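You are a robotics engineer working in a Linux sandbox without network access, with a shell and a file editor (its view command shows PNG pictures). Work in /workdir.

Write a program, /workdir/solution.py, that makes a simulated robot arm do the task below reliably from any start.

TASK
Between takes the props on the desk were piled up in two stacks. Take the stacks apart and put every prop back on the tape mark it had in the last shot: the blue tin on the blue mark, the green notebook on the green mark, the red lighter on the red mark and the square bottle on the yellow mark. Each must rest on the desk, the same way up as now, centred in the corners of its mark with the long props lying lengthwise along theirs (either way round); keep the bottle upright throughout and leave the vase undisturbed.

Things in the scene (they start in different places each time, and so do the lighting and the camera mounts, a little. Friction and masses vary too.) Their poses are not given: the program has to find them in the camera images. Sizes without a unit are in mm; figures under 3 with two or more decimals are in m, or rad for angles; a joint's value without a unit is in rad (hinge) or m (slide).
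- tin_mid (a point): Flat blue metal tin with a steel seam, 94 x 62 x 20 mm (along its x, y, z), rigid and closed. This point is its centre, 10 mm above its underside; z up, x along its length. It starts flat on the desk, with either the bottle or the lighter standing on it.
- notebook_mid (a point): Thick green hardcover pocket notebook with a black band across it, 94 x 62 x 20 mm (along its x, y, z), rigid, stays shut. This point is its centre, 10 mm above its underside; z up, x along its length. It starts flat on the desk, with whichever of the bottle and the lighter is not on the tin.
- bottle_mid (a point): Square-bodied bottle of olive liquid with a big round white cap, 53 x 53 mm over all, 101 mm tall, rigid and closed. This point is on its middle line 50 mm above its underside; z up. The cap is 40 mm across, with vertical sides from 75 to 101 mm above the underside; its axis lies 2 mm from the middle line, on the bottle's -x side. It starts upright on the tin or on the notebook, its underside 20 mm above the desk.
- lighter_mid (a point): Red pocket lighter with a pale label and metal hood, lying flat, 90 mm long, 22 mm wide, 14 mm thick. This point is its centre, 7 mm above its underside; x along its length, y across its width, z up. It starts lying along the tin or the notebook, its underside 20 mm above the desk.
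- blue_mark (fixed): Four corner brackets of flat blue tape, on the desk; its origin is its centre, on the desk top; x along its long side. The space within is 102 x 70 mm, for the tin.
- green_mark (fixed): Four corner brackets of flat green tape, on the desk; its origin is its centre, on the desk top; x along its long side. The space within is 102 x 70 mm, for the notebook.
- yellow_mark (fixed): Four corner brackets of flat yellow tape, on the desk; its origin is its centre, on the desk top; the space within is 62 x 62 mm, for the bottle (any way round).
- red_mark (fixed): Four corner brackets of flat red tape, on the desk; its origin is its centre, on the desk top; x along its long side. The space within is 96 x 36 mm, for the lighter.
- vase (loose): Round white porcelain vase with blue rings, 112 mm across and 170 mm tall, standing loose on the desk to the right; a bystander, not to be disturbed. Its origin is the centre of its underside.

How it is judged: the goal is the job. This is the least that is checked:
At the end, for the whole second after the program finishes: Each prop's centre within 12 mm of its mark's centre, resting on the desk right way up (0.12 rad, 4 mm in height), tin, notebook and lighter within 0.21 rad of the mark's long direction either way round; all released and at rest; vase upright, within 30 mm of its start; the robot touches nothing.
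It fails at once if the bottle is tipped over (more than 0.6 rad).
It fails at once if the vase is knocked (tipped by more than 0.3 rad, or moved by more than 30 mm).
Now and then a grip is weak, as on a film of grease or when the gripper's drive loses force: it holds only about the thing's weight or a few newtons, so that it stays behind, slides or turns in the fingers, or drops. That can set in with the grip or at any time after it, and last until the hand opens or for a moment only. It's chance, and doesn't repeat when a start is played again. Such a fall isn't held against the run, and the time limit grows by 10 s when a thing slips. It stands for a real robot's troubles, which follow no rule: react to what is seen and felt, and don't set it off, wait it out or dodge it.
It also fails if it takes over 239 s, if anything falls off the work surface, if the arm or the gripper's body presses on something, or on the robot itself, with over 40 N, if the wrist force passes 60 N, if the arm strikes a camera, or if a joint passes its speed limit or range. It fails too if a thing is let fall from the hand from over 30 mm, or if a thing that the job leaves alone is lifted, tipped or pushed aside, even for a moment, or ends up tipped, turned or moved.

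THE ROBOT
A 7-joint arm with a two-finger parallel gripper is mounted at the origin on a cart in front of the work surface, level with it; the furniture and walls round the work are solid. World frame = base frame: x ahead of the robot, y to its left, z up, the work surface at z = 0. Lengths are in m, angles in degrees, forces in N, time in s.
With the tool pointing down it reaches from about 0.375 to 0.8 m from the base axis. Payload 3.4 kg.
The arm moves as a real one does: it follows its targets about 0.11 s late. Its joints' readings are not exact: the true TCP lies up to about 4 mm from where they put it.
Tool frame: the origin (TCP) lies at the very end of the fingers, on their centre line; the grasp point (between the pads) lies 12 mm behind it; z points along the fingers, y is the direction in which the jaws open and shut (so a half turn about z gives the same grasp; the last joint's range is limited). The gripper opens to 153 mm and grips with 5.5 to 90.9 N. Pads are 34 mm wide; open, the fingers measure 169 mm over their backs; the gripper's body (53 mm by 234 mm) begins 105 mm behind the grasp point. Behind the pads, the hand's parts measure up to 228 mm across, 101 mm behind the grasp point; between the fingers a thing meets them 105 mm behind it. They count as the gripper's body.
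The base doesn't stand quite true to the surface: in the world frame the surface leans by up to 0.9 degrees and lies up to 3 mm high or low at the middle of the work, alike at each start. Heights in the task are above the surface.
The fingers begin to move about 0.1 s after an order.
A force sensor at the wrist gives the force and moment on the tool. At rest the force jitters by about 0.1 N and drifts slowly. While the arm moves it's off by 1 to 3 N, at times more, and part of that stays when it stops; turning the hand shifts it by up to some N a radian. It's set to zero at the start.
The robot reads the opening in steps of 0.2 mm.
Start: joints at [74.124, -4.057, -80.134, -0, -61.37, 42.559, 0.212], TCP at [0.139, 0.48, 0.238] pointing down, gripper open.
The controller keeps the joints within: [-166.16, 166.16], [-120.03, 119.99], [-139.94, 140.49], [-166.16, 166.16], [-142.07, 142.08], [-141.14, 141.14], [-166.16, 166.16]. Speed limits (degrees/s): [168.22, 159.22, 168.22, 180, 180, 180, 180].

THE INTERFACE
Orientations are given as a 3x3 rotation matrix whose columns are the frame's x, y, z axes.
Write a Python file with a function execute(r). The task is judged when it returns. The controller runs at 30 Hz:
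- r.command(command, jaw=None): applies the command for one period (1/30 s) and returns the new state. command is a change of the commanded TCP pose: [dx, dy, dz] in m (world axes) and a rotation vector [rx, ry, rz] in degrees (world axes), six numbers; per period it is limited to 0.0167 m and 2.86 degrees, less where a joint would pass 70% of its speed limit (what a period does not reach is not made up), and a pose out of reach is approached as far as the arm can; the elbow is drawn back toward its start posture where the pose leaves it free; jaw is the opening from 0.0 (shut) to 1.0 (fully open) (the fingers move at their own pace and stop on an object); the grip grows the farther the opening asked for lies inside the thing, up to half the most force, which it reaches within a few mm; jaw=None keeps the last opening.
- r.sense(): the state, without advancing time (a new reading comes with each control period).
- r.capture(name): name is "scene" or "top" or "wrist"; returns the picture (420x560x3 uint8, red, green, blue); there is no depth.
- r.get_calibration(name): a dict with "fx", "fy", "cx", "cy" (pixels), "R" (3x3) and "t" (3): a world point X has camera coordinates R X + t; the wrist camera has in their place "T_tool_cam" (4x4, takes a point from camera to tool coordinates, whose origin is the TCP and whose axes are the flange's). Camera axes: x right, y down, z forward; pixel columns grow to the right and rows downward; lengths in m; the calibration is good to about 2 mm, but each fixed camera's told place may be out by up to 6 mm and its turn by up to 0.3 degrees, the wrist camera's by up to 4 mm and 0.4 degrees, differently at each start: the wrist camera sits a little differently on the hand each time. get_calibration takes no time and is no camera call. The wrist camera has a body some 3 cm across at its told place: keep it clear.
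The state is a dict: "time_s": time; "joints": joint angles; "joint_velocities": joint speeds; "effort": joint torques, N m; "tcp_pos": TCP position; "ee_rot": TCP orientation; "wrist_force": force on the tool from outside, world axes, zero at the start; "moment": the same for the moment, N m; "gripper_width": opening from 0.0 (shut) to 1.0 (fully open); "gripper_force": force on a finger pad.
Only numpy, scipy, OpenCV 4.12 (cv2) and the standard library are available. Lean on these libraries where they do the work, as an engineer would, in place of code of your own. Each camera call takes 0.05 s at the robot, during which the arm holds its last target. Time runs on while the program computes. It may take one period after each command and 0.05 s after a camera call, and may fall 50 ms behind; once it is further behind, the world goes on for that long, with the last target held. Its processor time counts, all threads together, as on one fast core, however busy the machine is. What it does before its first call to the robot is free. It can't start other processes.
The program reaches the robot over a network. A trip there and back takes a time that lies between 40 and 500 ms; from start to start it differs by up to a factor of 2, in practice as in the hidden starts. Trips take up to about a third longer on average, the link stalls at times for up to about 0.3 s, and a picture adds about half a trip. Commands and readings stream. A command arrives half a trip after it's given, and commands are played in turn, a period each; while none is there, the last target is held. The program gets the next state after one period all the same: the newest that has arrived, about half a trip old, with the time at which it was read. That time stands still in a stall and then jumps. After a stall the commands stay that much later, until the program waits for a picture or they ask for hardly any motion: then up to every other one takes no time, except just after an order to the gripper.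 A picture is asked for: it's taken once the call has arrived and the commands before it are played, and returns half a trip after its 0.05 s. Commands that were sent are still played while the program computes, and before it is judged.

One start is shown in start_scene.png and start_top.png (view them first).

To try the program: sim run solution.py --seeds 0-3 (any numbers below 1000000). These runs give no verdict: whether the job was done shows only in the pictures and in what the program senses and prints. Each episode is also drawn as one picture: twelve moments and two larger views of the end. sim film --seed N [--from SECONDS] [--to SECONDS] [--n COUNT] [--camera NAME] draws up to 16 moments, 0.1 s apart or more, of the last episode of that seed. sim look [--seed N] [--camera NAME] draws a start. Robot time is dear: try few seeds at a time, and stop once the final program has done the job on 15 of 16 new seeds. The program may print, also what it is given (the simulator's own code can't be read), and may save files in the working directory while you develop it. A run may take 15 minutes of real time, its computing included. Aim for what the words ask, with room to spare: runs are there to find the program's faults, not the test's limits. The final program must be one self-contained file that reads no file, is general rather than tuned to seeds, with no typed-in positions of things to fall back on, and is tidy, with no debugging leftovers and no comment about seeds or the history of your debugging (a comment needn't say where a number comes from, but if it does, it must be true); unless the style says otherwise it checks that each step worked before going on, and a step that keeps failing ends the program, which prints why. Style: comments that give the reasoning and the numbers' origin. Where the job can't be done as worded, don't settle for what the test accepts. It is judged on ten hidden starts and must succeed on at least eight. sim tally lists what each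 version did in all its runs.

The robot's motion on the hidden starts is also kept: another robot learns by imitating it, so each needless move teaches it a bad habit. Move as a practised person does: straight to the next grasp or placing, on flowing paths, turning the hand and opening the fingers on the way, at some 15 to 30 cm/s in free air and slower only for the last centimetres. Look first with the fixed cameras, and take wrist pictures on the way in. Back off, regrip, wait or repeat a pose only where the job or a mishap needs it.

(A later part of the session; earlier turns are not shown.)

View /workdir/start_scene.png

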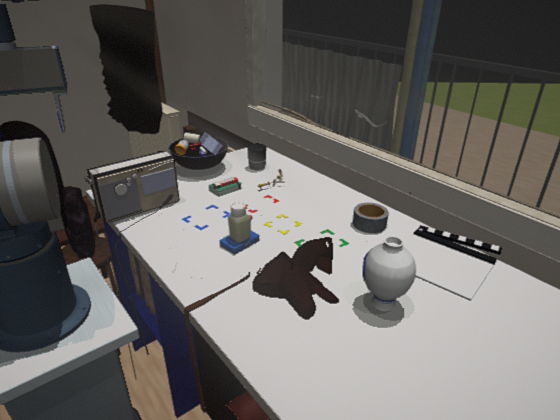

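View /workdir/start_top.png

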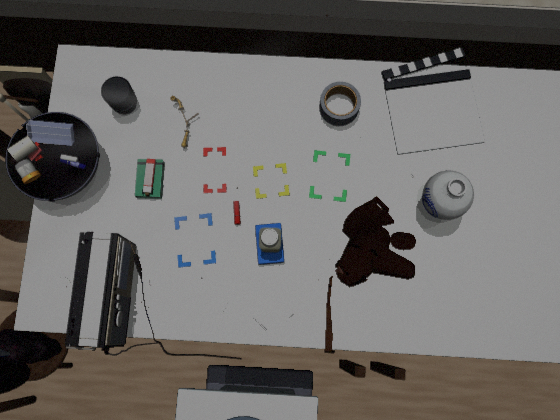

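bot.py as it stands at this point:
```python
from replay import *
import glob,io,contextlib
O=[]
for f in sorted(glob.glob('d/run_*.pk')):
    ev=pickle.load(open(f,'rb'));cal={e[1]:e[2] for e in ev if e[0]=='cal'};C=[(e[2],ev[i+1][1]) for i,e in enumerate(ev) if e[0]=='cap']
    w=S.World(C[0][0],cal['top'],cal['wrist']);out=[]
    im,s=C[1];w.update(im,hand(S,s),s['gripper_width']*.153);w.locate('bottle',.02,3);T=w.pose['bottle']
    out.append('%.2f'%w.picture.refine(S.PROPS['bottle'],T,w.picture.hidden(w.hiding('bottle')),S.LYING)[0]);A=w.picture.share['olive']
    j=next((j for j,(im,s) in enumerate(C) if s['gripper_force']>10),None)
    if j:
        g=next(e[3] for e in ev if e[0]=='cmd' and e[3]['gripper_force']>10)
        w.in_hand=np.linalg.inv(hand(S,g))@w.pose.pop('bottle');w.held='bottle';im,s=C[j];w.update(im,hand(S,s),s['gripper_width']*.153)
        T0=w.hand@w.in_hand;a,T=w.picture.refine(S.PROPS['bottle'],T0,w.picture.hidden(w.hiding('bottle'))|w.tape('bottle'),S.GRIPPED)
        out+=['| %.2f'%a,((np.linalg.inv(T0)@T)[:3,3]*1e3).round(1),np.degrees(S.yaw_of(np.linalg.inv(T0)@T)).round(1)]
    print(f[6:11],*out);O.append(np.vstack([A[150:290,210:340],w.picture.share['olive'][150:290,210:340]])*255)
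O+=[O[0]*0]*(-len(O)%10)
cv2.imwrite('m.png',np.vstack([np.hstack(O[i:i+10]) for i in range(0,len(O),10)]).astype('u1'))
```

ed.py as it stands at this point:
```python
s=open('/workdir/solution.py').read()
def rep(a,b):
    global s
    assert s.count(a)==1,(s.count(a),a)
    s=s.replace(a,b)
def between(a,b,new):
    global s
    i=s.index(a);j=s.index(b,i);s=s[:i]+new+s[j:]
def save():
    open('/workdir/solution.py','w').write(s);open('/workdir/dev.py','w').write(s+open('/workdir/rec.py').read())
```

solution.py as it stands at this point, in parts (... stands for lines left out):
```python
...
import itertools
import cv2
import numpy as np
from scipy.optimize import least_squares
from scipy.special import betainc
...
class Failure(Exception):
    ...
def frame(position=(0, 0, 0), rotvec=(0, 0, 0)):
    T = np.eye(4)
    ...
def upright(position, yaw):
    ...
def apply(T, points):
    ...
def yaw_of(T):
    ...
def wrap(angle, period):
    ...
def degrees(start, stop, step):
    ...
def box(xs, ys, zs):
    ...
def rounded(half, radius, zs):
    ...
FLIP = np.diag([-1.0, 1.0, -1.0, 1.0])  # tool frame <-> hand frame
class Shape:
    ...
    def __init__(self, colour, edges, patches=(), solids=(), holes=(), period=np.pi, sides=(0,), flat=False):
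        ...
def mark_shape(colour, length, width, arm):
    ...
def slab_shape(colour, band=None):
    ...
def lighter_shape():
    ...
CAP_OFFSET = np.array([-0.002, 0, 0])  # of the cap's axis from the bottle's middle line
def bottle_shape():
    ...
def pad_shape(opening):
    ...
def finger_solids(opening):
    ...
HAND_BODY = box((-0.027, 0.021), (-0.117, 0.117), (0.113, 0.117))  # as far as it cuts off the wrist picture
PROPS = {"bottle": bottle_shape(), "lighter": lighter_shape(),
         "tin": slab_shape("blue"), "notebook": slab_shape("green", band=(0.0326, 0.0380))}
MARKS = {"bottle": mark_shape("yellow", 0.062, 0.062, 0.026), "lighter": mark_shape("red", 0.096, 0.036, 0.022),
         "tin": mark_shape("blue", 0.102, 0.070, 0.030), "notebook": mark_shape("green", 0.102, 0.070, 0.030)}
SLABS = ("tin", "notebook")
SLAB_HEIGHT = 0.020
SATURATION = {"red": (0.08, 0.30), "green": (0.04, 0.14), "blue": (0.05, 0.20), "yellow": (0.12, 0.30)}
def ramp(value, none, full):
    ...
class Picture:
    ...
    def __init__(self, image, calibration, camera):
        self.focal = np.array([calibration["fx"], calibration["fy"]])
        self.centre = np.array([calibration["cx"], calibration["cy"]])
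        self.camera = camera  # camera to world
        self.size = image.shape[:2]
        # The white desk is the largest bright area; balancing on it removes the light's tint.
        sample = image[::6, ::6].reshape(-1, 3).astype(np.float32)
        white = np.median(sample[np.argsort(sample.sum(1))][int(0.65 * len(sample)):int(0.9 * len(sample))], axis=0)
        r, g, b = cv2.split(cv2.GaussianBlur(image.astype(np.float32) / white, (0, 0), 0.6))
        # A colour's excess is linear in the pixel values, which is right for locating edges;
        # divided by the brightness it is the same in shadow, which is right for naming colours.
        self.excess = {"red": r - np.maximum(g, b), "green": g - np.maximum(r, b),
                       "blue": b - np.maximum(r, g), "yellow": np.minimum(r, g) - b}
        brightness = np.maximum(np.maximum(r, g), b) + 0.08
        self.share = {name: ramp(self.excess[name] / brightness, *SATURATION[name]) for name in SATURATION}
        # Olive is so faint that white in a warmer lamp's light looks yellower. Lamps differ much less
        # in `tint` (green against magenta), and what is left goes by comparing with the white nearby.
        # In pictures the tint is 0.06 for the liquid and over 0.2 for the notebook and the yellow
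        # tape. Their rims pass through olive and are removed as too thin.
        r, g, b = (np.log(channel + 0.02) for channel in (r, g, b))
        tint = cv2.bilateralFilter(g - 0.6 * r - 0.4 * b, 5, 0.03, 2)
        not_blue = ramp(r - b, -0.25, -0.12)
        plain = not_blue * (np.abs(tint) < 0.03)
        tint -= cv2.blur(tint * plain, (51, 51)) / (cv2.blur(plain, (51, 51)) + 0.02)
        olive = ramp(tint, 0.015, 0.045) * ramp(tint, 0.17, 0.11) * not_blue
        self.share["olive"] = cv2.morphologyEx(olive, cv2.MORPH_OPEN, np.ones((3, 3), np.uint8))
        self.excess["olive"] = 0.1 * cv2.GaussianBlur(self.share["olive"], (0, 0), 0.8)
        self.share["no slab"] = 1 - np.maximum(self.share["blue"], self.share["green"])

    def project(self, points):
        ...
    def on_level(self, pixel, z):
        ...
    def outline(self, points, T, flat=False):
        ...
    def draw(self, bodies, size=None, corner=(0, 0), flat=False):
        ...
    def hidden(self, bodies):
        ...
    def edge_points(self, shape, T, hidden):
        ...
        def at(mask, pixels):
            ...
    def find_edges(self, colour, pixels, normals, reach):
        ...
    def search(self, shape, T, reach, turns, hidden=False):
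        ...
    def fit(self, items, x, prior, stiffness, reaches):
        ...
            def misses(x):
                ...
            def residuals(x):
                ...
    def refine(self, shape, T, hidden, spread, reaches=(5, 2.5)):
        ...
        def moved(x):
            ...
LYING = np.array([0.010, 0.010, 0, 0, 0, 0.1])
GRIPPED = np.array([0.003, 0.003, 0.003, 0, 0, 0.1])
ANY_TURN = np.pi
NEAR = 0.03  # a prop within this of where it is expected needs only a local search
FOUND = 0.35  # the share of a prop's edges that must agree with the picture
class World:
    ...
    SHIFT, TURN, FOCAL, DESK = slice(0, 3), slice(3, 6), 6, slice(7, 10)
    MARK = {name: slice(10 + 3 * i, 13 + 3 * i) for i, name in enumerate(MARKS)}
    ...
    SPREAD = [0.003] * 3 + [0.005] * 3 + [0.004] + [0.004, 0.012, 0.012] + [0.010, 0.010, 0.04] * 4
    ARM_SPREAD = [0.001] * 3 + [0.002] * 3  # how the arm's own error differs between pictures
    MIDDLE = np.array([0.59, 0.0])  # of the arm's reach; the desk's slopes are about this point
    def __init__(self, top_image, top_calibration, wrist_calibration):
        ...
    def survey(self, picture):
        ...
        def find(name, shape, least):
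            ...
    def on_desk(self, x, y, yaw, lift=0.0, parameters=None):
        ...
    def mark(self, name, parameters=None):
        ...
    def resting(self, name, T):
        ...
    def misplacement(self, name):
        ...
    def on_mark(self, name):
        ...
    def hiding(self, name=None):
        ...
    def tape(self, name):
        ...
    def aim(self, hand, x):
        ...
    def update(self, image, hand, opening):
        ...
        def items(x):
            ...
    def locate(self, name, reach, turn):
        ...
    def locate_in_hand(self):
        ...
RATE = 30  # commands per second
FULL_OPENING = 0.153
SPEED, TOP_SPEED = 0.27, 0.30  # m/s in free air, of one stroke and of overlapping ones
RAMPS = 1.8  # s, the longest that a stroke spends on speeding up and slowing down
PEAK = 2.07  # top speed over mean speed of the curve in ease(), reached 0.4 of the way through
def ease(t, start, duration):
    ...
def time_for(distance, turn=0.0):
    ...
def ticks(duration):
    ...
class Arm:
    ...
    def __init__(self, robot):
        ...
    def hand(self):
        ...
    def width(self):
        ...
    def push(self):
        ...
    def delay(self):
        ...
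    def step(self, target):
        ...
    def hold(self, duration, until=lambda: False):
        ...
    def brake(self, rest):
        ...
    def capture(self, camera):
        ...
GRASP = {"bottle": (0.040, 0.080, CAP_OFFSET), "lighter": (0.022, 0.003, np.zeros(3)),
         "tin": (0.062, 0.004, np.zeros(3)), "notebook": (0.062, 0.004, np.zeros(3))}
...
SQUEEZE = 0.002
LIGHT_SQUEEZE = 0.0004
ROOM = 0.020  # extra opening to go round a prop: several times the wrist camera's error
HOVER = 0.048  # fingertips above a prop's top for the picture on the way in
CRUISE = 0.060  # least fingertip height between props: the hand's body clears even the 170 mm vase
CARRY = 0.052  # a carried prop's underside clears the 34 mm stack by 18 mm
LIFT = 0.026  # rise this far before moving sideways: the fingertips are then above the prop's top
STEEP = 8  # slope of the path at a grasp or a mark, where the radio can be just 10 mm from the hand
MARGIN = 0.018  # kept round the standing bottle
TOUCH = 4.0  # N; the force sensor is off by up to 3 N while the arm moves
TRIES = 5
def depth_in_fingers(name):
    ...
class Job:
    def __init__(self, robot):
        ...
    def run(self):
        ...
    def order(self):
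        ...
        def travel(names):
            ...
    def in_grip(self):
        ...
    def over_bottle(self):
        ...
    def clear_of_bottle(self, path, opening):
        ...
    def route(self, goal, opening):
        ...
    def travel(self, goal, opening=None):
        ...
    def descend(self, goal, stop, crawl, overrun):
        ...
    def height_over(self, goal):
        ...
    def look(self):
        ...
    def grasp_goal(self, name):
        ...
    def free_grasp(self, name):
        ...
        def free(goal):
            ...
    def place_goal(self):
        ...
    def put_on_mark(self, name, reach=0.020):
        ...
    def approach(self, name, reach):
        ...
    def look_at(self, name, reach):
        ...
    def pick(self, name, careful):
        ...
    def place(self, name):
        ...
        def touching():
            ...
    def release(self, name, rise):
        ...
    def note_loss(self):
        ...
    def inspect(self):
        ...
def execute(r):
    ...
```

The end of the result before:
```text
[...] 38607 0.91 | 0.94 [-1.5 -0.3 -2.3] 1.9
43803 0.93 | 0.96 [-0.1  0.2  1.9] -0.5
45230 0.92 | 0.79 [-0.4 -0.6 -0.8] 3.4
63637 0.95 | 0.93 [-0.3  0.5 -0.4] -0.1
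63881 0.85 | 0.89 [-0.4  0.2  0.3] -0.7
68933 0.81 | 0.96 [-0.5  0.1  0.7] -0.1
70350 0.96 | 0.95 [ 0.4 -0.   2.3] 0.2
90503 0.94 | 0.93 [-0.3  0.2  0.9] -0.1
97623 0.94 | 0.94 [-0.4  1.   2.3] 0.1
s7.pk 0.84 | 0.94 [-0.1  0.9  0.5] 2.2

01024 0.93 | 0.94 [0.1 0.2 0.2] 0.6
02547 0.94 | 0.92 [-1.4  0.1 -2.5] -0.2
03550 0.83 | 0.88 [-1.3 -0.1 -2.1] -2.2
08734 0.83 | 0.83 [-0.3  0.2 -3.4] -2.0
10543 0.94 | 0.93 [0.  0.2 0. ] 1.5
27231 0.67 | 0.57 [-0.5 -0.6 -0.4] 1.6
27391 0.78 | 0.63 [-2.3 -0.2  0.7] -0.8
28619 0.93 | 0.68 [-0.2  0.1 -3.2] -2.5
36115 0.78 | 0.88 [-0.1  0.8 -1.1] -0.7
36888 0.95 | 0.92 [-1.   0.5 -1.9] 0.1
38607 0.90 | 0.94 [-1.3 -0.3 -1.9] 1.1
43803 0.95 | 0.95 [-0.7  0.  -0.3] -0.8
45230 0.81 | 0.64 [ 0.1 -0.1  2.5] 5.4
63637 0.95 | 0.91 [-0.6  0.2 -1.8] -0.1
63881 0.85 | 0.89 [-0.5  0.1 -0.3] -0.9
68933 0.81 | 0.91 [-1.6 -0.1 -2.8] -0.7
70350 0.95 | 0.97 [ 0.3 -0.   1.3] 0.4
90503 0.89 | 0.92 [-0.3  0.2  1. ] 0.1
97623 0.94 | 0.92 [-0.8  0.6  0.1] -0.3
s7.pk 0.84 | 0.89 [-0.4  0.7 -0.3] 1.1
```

```bash
cd /workdir && sed -n 292,722p solution.py
```

```bash
cd /workdir && cat tops.py; cp solution.py keep.py
sed -i 's|plain = not_blue \* (np.abs(tint) < 0.03)|plain = not_blue * (tint > -0.04) * (tint < 0.015)|' solution.py; python3 bot.py > c.txt; paste a.txt c.txt | column -t -s$'\t'
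```

```text
            turned = T @ upright((0, 0, 0), turn)
            uncovered = 1 - self.draw([(body, turned) for body in shape.holes], size, corner)
            score = 0
            for colour, bodies in shape.patches:
                inner = self.draw([(body, turned) for body in bodies], size, corner, shape.flat) * uncovered
                outer = cv2.dilate(inner, np.ones((2 * rim + 1,) * 2, np.uint8)) - inner
                template = (inner / inner.sum() - outer / outer.sum()).astype(np.float32)
                score = score + cv2.matchTemplate(windows[colour], template, cv2.TM_CCORR)
            _, value, _, where = cv2.minMaxLoc(score)
            if value > best[0]:
                best = (value, turned, where)
        value, found, where = best
        found[:2, 3] = self.on_level(pixel + where - slide, middle[2])[:2]
        return found, value

    def fit(self, items, x, prior, stiffness, reaches):
        """Adjust parameters x until the shapes' edges lie on the picture's.

        items(x) sets up the camera and returns (shape, pose, hidden mask) triples. The prior
        costs |stiffness @ (x - prior)|^2. Returns x, its information matrix, and for each
        shape the share of its visible edge points that ended up on an edge.
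        """
        for reach in reaches:
            matches, counts = [], []
            for shape, T, hidden in items(x):
                points, normals, _ = self.edge_points(shape, T, hidden)
                pixels = self.project(apply(T, points))
                offset = self.find_edges(shape.colour, pixels, normals, reach) if len(points) else np.zeros(0)
                ok = np.isfinite(offset)
                matches.append((points[ok], normals[ok], (pixels[ok] * normals[ok]).sum(1) + offset[ok]))
                counts.append(len(points))

            def misses(x):
                return [(self.project(apply(T, points)) * normals).sum(1) - target
                        for (_, T, _), (points, normals, target) in zip(items(x), matches)]

            def residuals(x):
                # A Cauchy loss on the edges alone. Neighbouring points err alike, so each
                # counts as good to 1.5 pixels only.
                width = reach / 3
                miss = np.concatenate(misses(x)) / width
                return np.r_[np.sign(miss) * np.sqrt(np.log1p(miss ** 2)) * width / 1.5, stiffness @ (x - prior)]

            result = least_squares(residuals, x, x_scale="jac", ftol=3e-3, max_nfev=6)
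            x = result.x
        agreement = [np.clip(1 - (miss / 2) ** 2, 0, 1).sum() / max(count, 20)
                     for miss, count in zip(misses(x), counts)]
        return x, result.jac.T @ result.jac, agreement

    def refine(self, shape, T, hidden, spread, reaches=(5, 2.5)):
        """Fit one shape's pose T, given its expected error in place and turn (0: not free).
        Returns the share of its edges that agree, and the pose."""
        free = np.eye(6)[:, np.nonzero(spread)[0]] * spread[:, None]

        def moved(x):
            return T @ frame(*np.split(free @ x, 2))

        zero = np.zeros(free.shape[1])
        x, _, (agreement,) = self.fit(lambda x: [(shape, moved(x), hidden)], zero, zero, np.eye(len(zero)), reaches)
        return agreement, moved(x)


# ------------------------------------------------------------------------------- world model

# Expected errors in place and turn of a thing that lies on something, and of one in the fingers.
LYING = np.array([0.010, 0.010, 0, 0, 0, 0.1])
GRIPPED = np.array([0.003, 0.003, 0.003, 0, 0, 0.1])
ANY_TURN = np.pi
NEAR = 0.03  # a prop within this of where it is expected needs only a local search
FOUND = 0.35  # the share of a prop's edges that must agree with the picture


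class World:
    """What is known of the desk, the marks, the props and the wrist camera's true mounting.

    Everything that stays put is one parameter vector with an information matrix, which each
    wrist picture refines: the pads show how the camera sits, the marks how the desk lies.
    """
    SHIFT, TURN, FOCAL, DESK = slice(0, 3), slice(3, 6), 6, slice(7, 10)
    MARK = {name: slice(10 + 3 * i, 13 + 3 * i) for i, name in enumerate(MARKS)}
    # Expected errors, about the size of the task's bounds: the mount's shift and turn, the focal
    # length, the desk's height and slopes, and each mark (x, y, yaw) as the top camera sees it.
    SPREAD = [0.003] * 3 + [0.005] * 3 + [0.004] + [0.004, 0.012, 0.012] + [0.010, 0.010, 0.04] * 4
    ARM_SPREAD = [0.001] * 3 + [0.002] * 3  # how the arm's own error differs between pictures
    MIDDLE = np.array([0.59, 0.0])  # of the arm's reach; the desk's slopes are about this point

    def __init__(self, top_image, top_calibration, wrist_calibration):
        self.wrist = wrist_calibration
        self.x = np.zeros(22)
        self.information = np.diag(1 / np.square(self.SPREAD))
        self.pose = {}  # of each prop that is not in the hand
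        self.held, self.in_hand = None, None  # the prop in the hand, and its pose in the hand frame
        self.arm_error = np.zeros(3)  # true minus reported hand position at the last picture
        self.seen = set()  # marks that the wrist camera has seen
        self.picture = self.hand = self.opening = None
        camera = np.eye(4)
        camera[:3, :3], camera[:3, 3] = top_calibration["R"], top_calibration["t"]
        self.survey(Picture(top_image, top_calibration, np.linalg.inv(camera)))

    def survey(self, picture):
        """Find the marks and the stacks, anywhere within reach, in the top picture."""
        def find(name, shape, least):
            turns = np.arange(0, shape.period * len(shape.sides), np.radians(8))
            T, _ = picture.search(shape, upright([*self.MIDDLE, 0], 0), 0.36, turns)
            T, score = picture.search(shape, T, 0.008, degrees(-8, 9, 2))
            if score < least:
                raise Failure(f"the top camera does not show the {name}")
            return T

        for name, shape in MARKS.items():
            _, T = picture.refine(shape, find(f"{shape.colour} mark", shape, 0.25), picture.hidden([]), LYING, (2,))
            self.x[self.MARK[name]] = *T[:2, 3], yaw_of(T)
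        for name in SLABS:
            self.pose[name] = find(name, PROPS[name], 0.15)
        # Try both ways of sharing the bottle and the lighter between the slabs.
        turns = {"bottle": degrees(0, 90, 6), "lighter": np.r_[degrees(-40, 41, 5), degrees(140, 221, 5)]}
        found = {(name, slab): picture.search(PROPS[name], self.pose[slab] @ frame((0, 0, SLAB_HEIGHT)),
                                              0.025, turns[name]) for name in turns for slab in SLABS}
        slabs = max((SLABS, SLABS[::-1]), key=lambda s: found["bottle", s[0]][1] + found["lighter", s[1]][1])
        self.under = dict(zip(turns, slabs))
        for name, slab in self.under.items():
            self.pose[name] = found[name, slab][0]
        # The places the props start on and go to span the part of the desk known to be clear.
        places = [self.mark(name)[:2, 3] for name in MARKS] + [self.pose[name][:2, 3] for name in SLABS]
        self.clear_area = cv2.convexHull(np.float32(places))

    def on_desk(self, x, y, yaw, lift=0.0, parameters=None):
        """The pose of something that lies level with the desk, `lift` above it."""
        height, dx, dy = (self.x if parameters is None else parameters)[self.DESK]
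        z = height + dx * (x - self.MIDDLE[0]) + dy * (y - self.MIDDLE[1])
        return frame((x, y, z + lift), (dy, -dx, 0)) @ upright((0, 0, 0), yaw)

    def mark(self, name, parameters=None):
        return self.on_desk(*(self.x if parameters is None else parameters)[self.MARK[name]], 0, parameters)

    def resting(self, name, T):
        """Pose T brought to rest: on a slab if the prop's centre is over one, else on the desk."""
        stacked = any(np.all(np.abs(apply(np.linalg.inv(self.pose[slab]), T[:3, 3])[:2]) < PROPS[slab].size[:2] / 2)
                      for slab in SLABS if slab in self.pose and slab != name)
        return self.on_desk(T[0, 3], T[1, 3], yaw_of(T), SLAB_HEIGHT * stacked)

    def misplacement(self, name):
        """A prop's distance from its mark's centre and its angle to it."""
        T, mark = self.pose[name], self.mark(name)
        return np.linalg.norm(T[:3, 3] - mark[:3, 3]), abs(wrap(yaw_of(T) - yaw_of(mark), PROPS[name].period))

    def on_mark(self, name):
        """The brackets leave 3 to 4.5 mm of play, and a picture from afar errs by up to 2 mm.
        The bottle may stand any way round."""
        distance, angle = self.misplacement(name)
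        return distance < 0.0055 and (angle < 0.08 or name == "bottle")

    def hiding(self, name=None):
        """The bodies that can hide the named prop (or, with no name, the marks) from the wrist camera."""
        poses = dict(self.pose)
        if self.held:
            poses[self.held] = self.hand @ self.in_hand
        tops = {other: T[2, 3] + PROPS[other].size[2] for other, T in poses.items()}
        bodies = [(body, self.hand) for body in finger_solids(self.opening) + [HAND_BODY]]
        for other, T in poses.items():
            if name is None or tops[other] > tops[name] + 0.003:
                bodies += [(body, T) for body in PROPS[other].solids]
        return bodies

    def tape(self, name):
        """Where the last picture shows the named prop's mark."""
        mask = self.picture.draw([(bracket, self.mark(name)) for bracket in MARKS[name].edges], flat=True)
        return cv2.dilate(mask, np.ones((3, 3), np.uint8)) > 0

    def aim(self, hand, x):
        """Put the picture's camera where it is with the hand at this pose."""
        self.hand = hand
        self.picture.camera = hand @ FLIP @ self.wrist["T_tool_cam"] @ frame(x[self.SHIFT], x[self.TURN])
        self.picture.focal = np.array([self.wrist["fx"], self.wrist["fy"]]) * (1 + x[self.FOCAL])

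    def update(self, image, hand, opening):
        """Take in a wrist picture made with the hand at the reported pose `hand`."""
        picture = self.picture = Picture(image, self.wrist, None)
        self.opening = opening
        self.aim(hand, self.x)
        hidden = picture.hidden(self.hiding())
        marks = [name for name in MARKS if picture.edge_points(MARKS[name], self.mark(name), hidden)[2] > 0.25]
        if not marks and self.held:  # the load hides the pads' edges too
            return
        start = np.r_[self.x, np.zeros(6)]  # with the arm's error at this picture appended
        for name in marks:
            if name not in self.seen:
                T, _ = picture.search(MARKS[name], self.mark(name), 0.022, degrees(-4, 5, 2), hidden)
                start[self.MARK[name]] = *T[:2, 3], yaw_of(T)
        if marks and not self.seen:
            # The top camera's error is much the same everywhere, so correct the rest with it.
            shift = np.median([(start[:22] - self.x)[self.MARK[name]][:2] for name in marks], axis=0)
            for name in MARKS:
                self.x[self.MARK[name]][:2] += shift
            for T in self.pose.values():
                T[:2, 3] += shift
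            hidden = picture.hidden(self.hiding())
        pads, body_only = pad_shape(opening), picture.hidden([(HAND_BODY, hand)])

        def items(x):
            self.aim(hand @ frame(x[22:25], x[25:]), x)
            return ([(MARKS[name], self.mark(name, x), hidden) for name in marks]
                    + [(pads, self.hand, body_only)] * (self.held is None))

        information = np.diag(np.r_[np.zeros(22), 1 / np.square(self.ARM_SPREAD)])
        information[:22, :22] = self.information
        x, information, agreement = picture.fit(items, start, np.r_[self.x, np.zeros(6)],
                                                np.linalg.cholesky(information).T,
                                                (5, 2.5) if self.seen else (12, 6, 2.5))
        self.x = x[:22]
        self.information = np.linalg.inv(np.linalg.inv(information)[:22, :22])
        self.arm_error = hand[:3, :3] @ x[22:25]
        self.seen.update(name for name, share in zip(marks, agreement) if share > 0.6)

    def locate(self, name, reach, turn):
        """Find a prop in the last wrist picture, within `reach` and `turn` of where it was
        thought to be. Returns whether it was found."""
        shape, picture, before = PROPS[name], self.picture, self.pose[name]
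        # The bottle's four sides differ too little for the template; only the edges tell them apart.
        template_sides, edge_sides = ([0], shape.sides) if name == "bottle" else (shape.sides, [0])
        turn = min(turn, shape.period / 2)
        turns = np.add.outer(template_sides, np.linspace(-turn, turn, 2 * round(turn / 0.09) + 1)).ravel()
        # The pads and the prop's own mark share its colour and must not draw the template.
        ignored = picture.hidden([(body, self.hand) for body in finger_solids(self.opening) + [HAND_BODY]])
        tape = self.tape(name)
        # A dropped prop may lie on the tape, or near a look-alike that has to be ruled out first.
        for ignore_tape in (True, False, False, True) if reach > NEAR else (True,):
            mask = ignored | (tape & ignore_tape)
            T = self.resting(name, picture.search(shape, self.resting(name, before), reach, turns, mask)[0])
            # Once more, finely, now that the perspective and the height are right.
            T = self.pose[name] = self.resting(name, picture.search(shape, T, 0.008, degrees(-4, 5, 2), mask)[0])
            hidden = picture.hidden(self.hiding(name)) | tape
            agreement, self.pose[name] = max((picture.refine(shape, T @ upright((0, 0, 0), side), hidden, LYING)
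                                              for side in edge_sides), key=lambda fit: fit[0])
            if agreement > FOUND:
                return True
            ignored |= picture.hidden([(body, T) for body in shape.solids])
        self.pose[name] = before
        return False

    def locate_in_hand(self):
        """Measure how the held prop sits in the hand. Returns whether it is as it was gripped."""
        shape, T = PROPS[self.held], self.hand @ self.in_hand
        hidden = self.picture.hidden(self.hiding(self.held)) | self.tape(self.held)
        fits = [self.picture.refine(shape, T, hidden, GRIPPED)]
        if self.held == "bottle" and fits[0][0] < 0.75:  # only the bottle can twist in the pads
            twisted = (self.picture.refine(shape, T @ upright((0, 0, 0), turn), hidden, GRIPPED)
                       for turn in np.radians([-36, -18, 18, 36]))
            fits += [fit for fit in twisted if fit[0] > 0.75]
        agreement, T = max(fits, key=lambda fit: fit[0])
        if agreement < FOUND:
            return False
        T = np.linalg.inv(self.hand) @ T
        moved = T[:3, 3] - self.in_hand[:3, 3]
        # The grasp tells the depth about as well as this view does, so take the mean of the two.
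        self.in_hand = upright(self.in_hand[:3, 3] + moved * [1, 1, 0.5], yaw_of(T))
        return np.linalg.norm(moved) < 0.005


# ------------------------------------------------------------------------------------ motion

RATE = 30  # commands per second
FULL_OPENING = 0.153
SPEED, TOP_SPEED = 0.27, 0.30  # m/s in free air, of one stroke and of overlapping ones
RAMPS = 1.8  # s, the longest that a stroke spends on speeding up and slowing down
PEAK = 2.07  # top speed over mean speed of the curve in ease(), reached 0.4 of the way through


def ease(t, start, duration):
    """Smooth progress from 0 to 1, slowing down for longer than it speeds up, because the arm
    rings at about 1.3 Hz after a sharper stop. Time beyond RAMPS is spent at the peak speed."""
    ramps = min(duration, RAMPS)
    cruised = np.clip(t - start - 0.4 * ramps, 0, duration - ramps)
    progress = betainc(3, 4, np.clip((t - start - cruised) / ramps, 0, 1)) + PEAK * cruised / ramps
    return progress / (1 + PEAK * (duration - ramps) / ramps)


def time_for(distance, turn=0.0):
    """The duration of a stroke: long ones cruise at SPEED, short ones and turns are unhurried."""
    cruising = distance / SPEED + RAMPS * (1 - 1 / PEAK)
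    return max(min(0.7 + distance / 0.2, cruising), 0.7 + abs(turn) / 0.8)


def ticks(duration):
    return np.arange(1, np.ceil(duration * RATE) + 1) / RATE


class Arm:
    """Plays paths of (x, y, z, yaw) targets with the hand pointing down."""

    def __init__(self, robot):
        self.robot = robot
        self.state = robot.sense()
        self.rotation = self.hand()[:3, :3]
        self.target = np.append(self.state["tcp_pos"], yaw_of(self.hand()))
        self.offset = np.zeros(4)  # where the hand really comes to rest, less its target
        self.opening = FULL_OPENING
        self.waits = []
        self.rest_force = 0.0

    def hand(self):
        """The hand frame as last reported."""
        T = np.eye(4)
        T[:3, :3], T[:3, 3] = self.state["ee_rot"], self.state["tcp_pos"]
        return T @ FLIP

    @property
    def width(self):
        return self.state["gripper_width"] * FULL_OPENING

    @property
    def push(self):
        """The upward force on the hand, over what it was at the last stop."""
        return self.state["wrist_force"][2] - self.rest_force

    @property
    def delay(self):
        """From an order to seeing its effect: one trip (a picture takes one and a half, plus
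        its 0.05 s) and the arm's own lag."""
        return max(np.median(self.waits) - 0.05, 0) / 1.5 + 0.15

    def step(self, target):
        rotation = upright((0, 0, 0), target[3])[:3, :3]
        turn = np.degrees(cv2.Rodrigues(rotation @ self.rotation.T)[0][:, 0])
        self.state = self.robot.command(np.r_[target[:3] - self.target[:3], turn], self.opening / FULL_OPENING)
        self.target, self.rotation = np.array(target), rotation

    def hold(self, duration, until=lambda: False):
        for _ in ticks(duration):
            if until():
                return True
            self.step(self.target)
        return until()

    def brake(self, rest):
        """Come to a halt along the rest of a path, within 0.4 s."""
        rest = np.vstack([self.target, rest])
        for index in np.cumsum(1 - ease(ticks(0.4), 0, 0.4)):
            self.step([np.interp(index, np.arange(len(rest)), column) for column in rest.T])

    def capture(self, camera):
        before = self.state["time_s"]
        image = self.robot.capture(camera)
        self.state = self.robot.sense()
        self.waits.append(self.state["time_s"] - before)
        self.rest_force = self.state["wrist_force"][2]
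        return image


# --------------------------------------------------------------------------------------- job

# How each prop is held: the width between the pads, the fingertips' height above its underside,
# and the point held. The fingertips stay 3 to 5 mm above the support, or the cap's lower rim.
GRASP = {"bottle": (0.040, 0.080, CAP_OFFSET), "lighter": (0.022, 0.003, np.zeros(3)),
         "tin": (0.062, 0.004, np.zeros(3)), "notebook": (0.062, 0.004, np.zeros(3))}
# The grip grows by about 45 N for each mm that the jaws are ordered inside a prop, up to 45 N (measured).
SQUEEZE = 0.002
LIGHT_SQUEEZE = 0.0004
ROOM = 0.020  # extra opening to go round a prop: several times the wrist camera's error
HOVER = 0.048  # fingertips above a prop's top for the picture on the way in
CRUISE = 0.060  # least fingertip height between props: the hand's body clears even the 170 mm vase
CARRY = 0.052  # a carried prop's underside clears the 34 mm stack by 18 mm
LIFT = 0.026  # rise this far before moving sideways: the fingertips are then above the prop's top
STEEP = 8  # slope of the path at a grasp or a mark, where the radio can be just 10 mm from the hand
MARGIN = 0.018  # kept round the standing bottle
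TOUCH = 4.0  # N; the force sensor is off by up to 3 N while the arm moves
TRIES = 5


def depth_in_fingers(name):
    return PROPS[name].size[2] - GRASP[name][1]


class Job:
    def __init__(self, robot):
        self.arm = Arm(robot)
        self.world = World(self.arm.capture("top"), robot.get_calibration("top"), robot.get_calibration("wrist"))
        self.blocked = 0  # how often the fingers have met something beside the present prop

    def run(self):
        for name in self.order():
            self.put_on_mark(name)
        for _ in range(TRIES):
            # Whatever looks wrong from afar gets a close look, and is moved only if that agrees.
            moved = [name for name in self.inspect() if self.put_on_mark(name, reach=0.05)]
            if not moved:
                break
        else:
            raise Failure(f"the {moved[0]} does not stay on its mark")
        for name in PROPS:
            distance, angle = self.world.misplacement(name)
            print(f"The {name} is on its mark: {distance * 1000:.1f} mm and {np.degrees(angle):.1f} degrees off.")

    def order(self):
        """The bottle goes first: on its stack it is taller than the hand's body is high when the
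        fingers work at the desk. The others follow in the order with the least empty travel."""
        world = self.world

        def travel(names):
            return sum(np.linalg.norm(world.pose[b][:2, 3] - world.mark(a)[:2, 3]) for a, b in zip(names, names[1:]))

        return min((("bottle",) + rest for rest in itertools.permutations(("lighter",) + SLABS)
                    if rest.index("lighter") < rest.index(world.under["lighter"])), key=travel)

    # ---- moving

    def in_grip(self):
        """With nothing between them, the pads close in to the ordered opening."""
        return self.arm.width > self.arm.opening + 0.4 * SQUEEZE

    def over_bottle(self):
        """A fingertip height at which to pass over the bottle, with some to spare for a rounded path."""
        return self.world.pose["bottle"][2, 3] + PROPS["bottle"].size[2] + MARGIN + 0.012

    def clear_of_bottle(self, path, opening):
        """For each point of a path, whether the fingers and their load are beside or above the bottle."""
        world = self.world
        if world.held == "bottle":
            return np.ones(len(path), bool)
        bottle = world.pose["bottle"][:3, 3]
        half_length = PROPS[world.held].size[0] / 2 + abs(world.in_hand[0, 3]) if world.held else 0.018
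        dx, dy = (bottle[:2] - path[:, :2]).T
        cos, sin = np.cos(path[:, 3]), np.sin(path[:, 3])
        # The fingers are about 12 mm thick at that height, and the bottle's corners reach 35 mm.
        gap = np.hypot(np.maximum(np.abs(cos * dx + sin * dy) - half_length, 0),
                       np.maximum(np.abs(cos * dy - sin * dx) - opening / 2 - 0.012, 0)) - 0.035
        above = path[:, 2] > bottle[2] + PROPS["bottle"].size[2] + MARGIN
        # The goal itself may lie closer to the bottle than the margin.
        return above | (gap > (MARGIN if above[-1] else np.clip(gap[-1] - 0.003, 0, MARGIN)))

    def route(self, goal, opening):
```

```text
from off import *
import solution as S
cal=pickle.load(open('d/p1.pk','rb'))[0];O=[]
np.set_printoptions(precision=2)
srch=S.Picture.search;sc=[]
def f(self,*a,**k):
    v=srch(self,*a,**k);sc.append(v[1]);return v
S.Picture.search=f
for s in range(1,49):
    im=cv2.imread(f'pics/look_{s}.png')[:,:,::-1].copy();sc.clear()
    try: w=S.World(im,cal['top'],cal['wrist'])
    except S.Failure as e: print(s,e,sc);continue
    print(s,np.array(sc[1:12:2]),np.array(sc[12:]),w.under['bottle'],[int(np.degrees(S.wrap(S.yaw_of(w.pose[n]),np.pi))) for n in ('tin','notebook','lighter')])
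    p=S.Picture(im,cal['top'],np.linalg.inv(np.r_[np.c_[cal['top']['R'],cal['top']['t']],[[0,0,0,1]]]))
    O.append(cv2.resize(overlay(S,w,p,im,2,False)[240:620,200:720],(390,285),interpolation=cv2.INTER_AREA))
for k in (0,1): cv2.imwrite(f'm{k}.png',np.vstack([np.hstack(O[i:i+4]) for i in range(24*k,24*k+24,4)]))
bash: column: command not found
```

```bash
cd /workdir && paste a.txt c.txt
```

```text
01024 0.95 | 0.95 [0.4 0.2 0.9] -0.2	01024 0.95 | 0.94 [0.3 0.2 0.7] 0.6
02547 0.92 | 0.93 [-1.4 -0.1 -1.9] -0.6	02547 0.95 | 0.93 [-1.2  0.1 -2. ] 0.0
03550 0.79 | 0.86 [-1.4 -0.1 -2. ] -3.5	03550 0.81 | 0.89 [-1.1 -0.  -1.5] -1.6
08734 0.55 | 0.61 [-0.5  0.5  0.4] 5.6	08734 0.86 | 0.88 [-0.   0.3 -2.8] -1.4
10543 0.94 | 0.94 [0.1 0.2 0.7] 0.2	10543 0.95 | 0.93 [0.2 0.3 0.5] 1.5
27231 0.79 | 0.66 [ 0.3 -0.2  0.6] 0.0	27231 0.71 | 0.58 [-0.1 -0.5 -0.1] 1.0
27391 0.97 | 0.73 [-0.5  1.6  0.1] 0.2	27391 0.93 | 0.75 [-0.4  1.4 -0.7] -0.2
28619 0.92 | 0.73 [-0.1  0.1 -2.5] -2.2	28619 0.93 | 0.71 [-0.1  0.2 -3. ] -2.5
36115 0.94 | 0.91 [0.3 0.8 1.4] 0.7	36115 0.91 | 0.92 [-0.1  0.8 -0.6] -0.1
36888 0.96 | 0.95 [-0.8  0.6 -1. ] -0.4	36888 0.95 | 0.94 [-0.9  0.7 -1.4] -0.0
38607 0.91 | 0.94 [-1.5 -0.3 -2.3] 1.9	38607 0.90 | 0.96 [-0.9 -0.2 -1.1] 0.2
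43803 0.93 | 0.96 [-0.1  0.2  1.9] -0.5	43803 0.94 | 0.95 [-0.4  0.1  0.7] -0.6
45230 0.92 | 0.79 [-0.4 -0.6 -0.8] 3.4	45230 0.89 | 0.63 [0.2 0.  2.7] 5.3
63637 0.95 | 0.93 [-0.3  0.5 -0.4] -0.1	63637 0.94 | 0.93 [-0.4  0.4 -1. ] 0.2
63881 0.85 | 0.89 [-0.4  0.2  0.3] -0.7	63881 0.85 | 0.91 [-0.3  0.1  0.3] -0.7
68933 0.81 | 0.96 [-0.5  0.1  0.7] -0.1	68933 0.82 | 0.95 [-1.3 -0.1 -1.3] -0.3
70350 0.96 | 0.95 [ 0.4 -0.   2.3] 0.2	70350 0.96 | 0.97 [ 0.4 -0.   1.9] 0.1
90503 0.94 | 0.93 [-0.3  0.2  0.9] -0.1	90503 0.91 | 0.93 [-0.2  0.2  1.3] -0.0
97623 0.94 | 0.94 [-0.4  1.   2.3] 0.1	97623 0.95 | 0.93 [-0.7  0.8  0.7] -0.2
s7.pk 0.84 | 0.94 [-0.1  0.9  0.5] 2.2	s7.pk 0.84 | 0.91 [-0.3  0.7 -0.2] 1.4
```

```bash
cd /workdir && cp solution.py keep.py
for v in "0.012, 0.040" "0.010, 0.035"; do sed "s|ramp(tint, 0.015, 0.045)|ramp(tint, $v)|" keep.py > solution.py; python3 bot.py > "e_${v:2:3}.txt"; done; cp keep.py solution.py; paste c.txt e_012.txt e_010.txt
```

```text
01024 0.95 | 0.94 [0.3 0.2 0.7] 0.6	01024 0.96 | 0.94 [0.7 0.2 2.1] 0.3	01024 0.96 | 0.90 [1.2 0.3 3.5] -0.1
02547 0.95 | 0.93 [-1.2  0.1 -2. ] 0.0	02547 0.94 | 0.96 [-0.8  0.1 -0.7] 0.3	02547 0.92 | 0.97 [-0.3  0.2  0.9] 0.6
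03550 0.81 | 0.89 [-1.1 -0.  -1.5] -1.6	03550 0.82 | 0.92 [-0.7 -0.1 -0. ] -1.3	03550 0.82 | 0.94 [-0.2 -0.   1.3] -1.4
08734 0.86 | 0.88 [-0.   0.3 -2.8] -1.4	08734 0.86 | 0.91 [ 0.3  0.2 -1.8] -0.7	08734 0.85 | 0.94 [ 0.7  0.1 -0.3] -0.5
10543 0.95 | 0.93 [0.2 0.3 0.5] 1.5	10543 0.94 | 0.94 [0.7 0.4 2.2] 1.5	10543 0.94 | 0.94 [1.1 0.4 3.4] -0.4
27231 0.71 | 0.58 [-0.1 -0.5 -0.1] 1.0	27231 0.75 | 0.58 [ 0.3 -0.5  0.3] 0.6	27231 0.85 | 0.60 [ 0.8 -0.3  1.1] -0.1
27391 0.93 | 0.75 [-0.4  1.4 -0.7] -0.2	27391 0.94 | 0.78 [-0.2  1.6 -0.1] -0.7	27391 0.94 | 0.81 [-0.   1.8  0.4] -0.2
28619 0.93 | 0.71 [-0.1  0.2 -3. ] -2.5	28619 0.93 | 0.75 [ 0.1  0.1 -2.2] -2.3	28619 0.91 | 0.79 [ 0.3  0.  -1.5] -2.1
36115 0.91 | 0.92 [-0.1  0.8 -0.6] -0.1	36115 0.93 | 0.93 [0.2 0.9 0.7] 0.7	36115 0.93 | 0.94 [0.7 1.  2.4] 1.3
36888 0.95 | 0.94 [-0.9  0.7 -1.4] -0.0	36888 0.95 | 0.96 [-0.6  1.   0.1] 0.2	36888 0.93 | 0.97 [-0.3  1.3  1.4] 0.5
38607 0.90 | 0.96 [-0.9 -0.2 -1.1] 0.2	38607 0.88 | 0.97 [-0.3 -0.3  0.5] 0.1	38607 0.85 | 0.93 [ 0.1 -0.3  1.6] -0.3
43803 0.94 | 0.95 [-0.4  0.1  0.7] -0.6	43803 0.94 | 0.97 [0.2 0.2 2.4] -0.5	43803 0.91 | 0.96 [0.8 0.3 4.1] -0.5
45230 0.89 | 0.63 [0.2 0.  2.7] 5.3	45230 0.91 | 0.81 [-0.4 -0.8 -0.2] 3.3	45230 0.92 | 0.82 [-0.2 -0.9  0.9] 3.3
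63637 0.94 | 0.93 [-0.4  0.4 -1. ] 0.2	63637 0.93 | 0.94 [0.  0.7 0.5] 0.4	63637 0.92 | 0.94 [0.4 0.9 1.8] 0.4
63881 0.85 | 0.91 [-0.3  0.1  0.3] -0.7	63881 0.82 | 0.93 [0.1 0.2 1.5] -0.2	63881 0.78 | 0.93 [0.7 0.2 3. ] 0.4
68933 0.82 | 0.95 [-1.3 -0.1 -1.3] -0.3	68933 0.81 | 0.97 [-0.7 -0.1  0.4] -0.4	68933 0.80 | 0.97 [-0.2 -0.2  1.9] -0.5
70350 0.96 | 0.97 [ 0.4 -0.   1.9] 0.1	70350 0.93 | 0.96 [0.9 0.  3.5] 0.2	70350 0.89 | 0.93 [1.3 0.  4.9] 0.1
90503 0.91 | 0.93 [-0.2  0.2  1.3] -0.0	90503 0.93 | 0.95 [0.3 0.3 2.8] 0.3	90503 0.92 | 0.94 [0.7 0.3 4.2] 0.6
97623 0.95 | 0.93 [-0.7  0.8  0.7] -0.2	97623 0.94 | 0.95 [-0.3  1.1  2.2] 0.3	97623 0.93 | 0.94 [0.1 1.3 3.4] 0.2
s7.pk 0.84 | 0.91 [-0.3  0.7 -0.2] 1.4	s7.pk 0.83 | 0.94 [-0.   0.7  0.2] 3.9	s7.pk 0.81 | 0.95 [0.4 0.9 1.5] 4.6
```

```bash
cd /workdir && python3 - <<'E'
from ed import *
rep("ramp(tint, 0.015, 0.045)","ramp(tint, 0.012, 0.040)")
rep("plain = not_blue * (tint > -0.04) * (tint < 0.015)","plain = not_blue * (tint > -0.04) * (tint < 0.015)  # white, and short of the faintest olive")
save()
E
python3 tops.py; awk 'length>120' solution.py
```

```text
1 [0.86 0.87 0.85 0.85 0.62 0.42] [0.   0.76 0.9  0.26] notebook [26, -6, 1]
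2 [0.78 0.78 0.8  0.76 0.51 0.54] [0.77 0.   0.23 1.03] tin [-19, -20, -20]
3 [0.79 0.8  0.82 0.85 0.52 0.55] [0.59 0.   0.26 1.03] tin [4, -17, -12]
4 [0.85 0.83 0.84 0.83 0.41 0.58] [0.75 0.   0.27 1.07] tin [-18, -13, -8]
5 [0.77 0.75 0.76 0.76 0.5  0.53] [0.64 0.08 0.28 1.07] tin [-9, -20, -29]
6 [0.78 0.76 0.76 0.82 0.59 0.38] [0.   0.73 0.89 0.28] notebook [-11, -14, -1]
7 [0.8  0.77 0.73 0.83 0.59 0.4 ] [0.13 0.58 0.94 0.24] notebook [20, -5, -10]
8 [0.82 0.84 0.9  0.87 0.63 0.43] [0.   0.7  0.92 0.26] notebook [-13, 15, 10]
9 [0.77 0.75 0.77 0.76 0.62 0.45] [0.   0.72 1.06 0.31] notebook [-19, -20, -25]
10 [0.76 0.75 0.75 0.77 0.61 0.35] [0.   0.75 0.8  0.27] notebook [-11, 22, 18]
11 [0.85 0.81 0.85 0.82 0.64 0.4 ] [0.   0.68 0.99 0.23] notebook [-26, -21, -26]
12 [0.77 0.77 0.75 0.77 0.61 0.45] [0.   0.69 0.92 0.33] notebook [10, 18, 14]
13 [0.8  0.83 0.82 0.85 0.45 0.51] [0.76 0.01 0.32 1.04] tin [15, 7, 13]
14 [0.8  0.78 0.77 0.78 0.42 0.54] [0.78 0.04 0.29 0.99] tin [-9, 15, 11]
15 [0.79 0.83 0.82 0.86 0.47 0.51] [0.46 0.04 0.26 1.06] tin [-27, -9, -14]
16 [0.77 0.9  0.87 0.81 0.63 0.44] [0.   0.71 0.97 0.24] notebook [-11, -23, -32]
17 [0.76 0.76 0.75 0.74 0.4  0.51] [0.72 0.   0.33 1.02] tin [-27, 2, -3]
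18 [0.8  0.82 0.84 0.86 0.6  0.27] [0.   0.56 0.89 0.19] notebook [-4, 7, 5]
19 [0.72 0.73 0.75 0.75 0.62 0.26] [0.   0.72 0.85 0.2 ] notebook [-22, 2, 2]
20 [0.79 0.82 0.85 0.86 0.62 0.36] [0.   0.83 0.97 0.26] notebook [0, 26, 24]
21 [0.74 0.74 0.74 0.74 0.61 0.36] [0.   0.62 0.89 0.23] notebook [-22, -21, -22]
22 [0.8  0.82 0.85 0.9  0.59 0.46] [0.   0.51 0.84 0.26] notebook [-2, -20, -22]
23 [0.8  0.76 0.77 0.77 0.48 0.53] [0.76 0.   0.3  0.99] tin [-18, -9, -14]
24 [0.79 0.81 0.79 0.78 0.59 0.42] [0.   0.6  0.93 0.28] notebook [5, 13, 20]
25 [0.76 0.78 0.79 0.75 0.44 0.5 ] [0.63 0.06 0.23 0.94] tin [-4, 18, 13]
26 [0.78 0.81 0.85 0.82 0.53 0.56] [0.7  0.   0.27 0.99] tin [-19, 26, 20]
27 [0.79 0.79 0.78 0.8  0.6  0.4 ] [0.   0.67 0.84 0.24] notebook [5, -20, -19]
28 [0.78 0.74 0.78 0.77 0.63 0.42] [0.   0.72 0.98 0.33] notebook [-8, -13, -8]
29 [0.74 0.78 0.78 0.77 0.59 0.33] [0.   0.7  0.95 0.23] notebook [2, -21, -22]
30 [0.79 0.81 0.82 0.82 0.63 0.41] [0.   0.81 0.9  0.28] notebook [-13, -10, -3]
31 [0.79 0.78 0.8  0.81 0.62 0.44] [0.   0.64 0.81 0.27] notebook [-8, 11, 11]
32 [0.74 0.8  0.76 0.8  0.46 0.54] [0.77 0.   0.34 0.92] tin [2, -13, -13]
33 [0.79 0.77 0.75 0.8  0.38 0.54] [0.6  0.07 0.36 1.02] tin [-8, 13, 9]
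34 [0.75 0.77 0.78 0.84 0.54 0.5 ] [0.78 0.07 0.27 0.91] tin [-19, -6, -1]
35 [0.82 0.81 0.83 0.87 0.58 0.29] [0.   0.49 0.99 0.19] notebook [7, 20, 18]
36 [0.78 0.77 0.8  0.77 0.37 0.35] [0.2  0.04 0.24 0.74] tin [24, 22, 17]
37 [0.8  0.77 0.8  0.83 0.46 0.55] [0.82 0.04 0.3  0.97] tin [-12, -17, -27]
38 [0.86 0.77 0.82 0.81 0.62 0.38] [0.   0.76 1.   0.23] notebook [-31, -17, -21]
39 [0.83 0.81 0.84 0.84 0.41 0.53] [0.72 0.02 0.31 1.01] tin [0, -8, -13]
40 [0.81 0.78 0.83 0.83 0.61 0.44] [0.   0.75 0.9  0.24] notebook [11, -21, -28]
41 [0.83 0.79 0.8  0.86 0.63 0.39] [0.   0.79 0.89 0.26] notebook [20, -12, -4]
42 [0.82 0.84 0.85 0.86 0.62 0.43] [0.   0.58 0.91 0.27] notebook [18, -14, -11]
43 [0.75 0.78 0.78 0.8  0.56 0.33] [0.   0.71 0.85 0.26] notebook [4, 7, 9]
44 [0.74 0.82 0.76 0.8  0.45 0.48] [0.53 0.   0.25 0.98] tin [13, 7, -2]
45 [0.77 0.75 0.76 0.76 0.43 0.51] [0.68 0.   0.25 1.01] tin [10, 4, 9]
46 [0.81 0.79 0.78 0.79 0.63 0.39] [0.   0.8  1.01 0.25] notebook [15, 3, 1]
47 [0.83 0.84 0.84 0.86 0.65 0.44] [0.   0.67 0.62 0.24] notebook [-27, 13, 12]
48 [0.85 0.81 0.83 0.83 0.63 0.43] [0.   0.82 1.03 0.28] notebook [5, 11, 15]
```

View /workdir/m1.png

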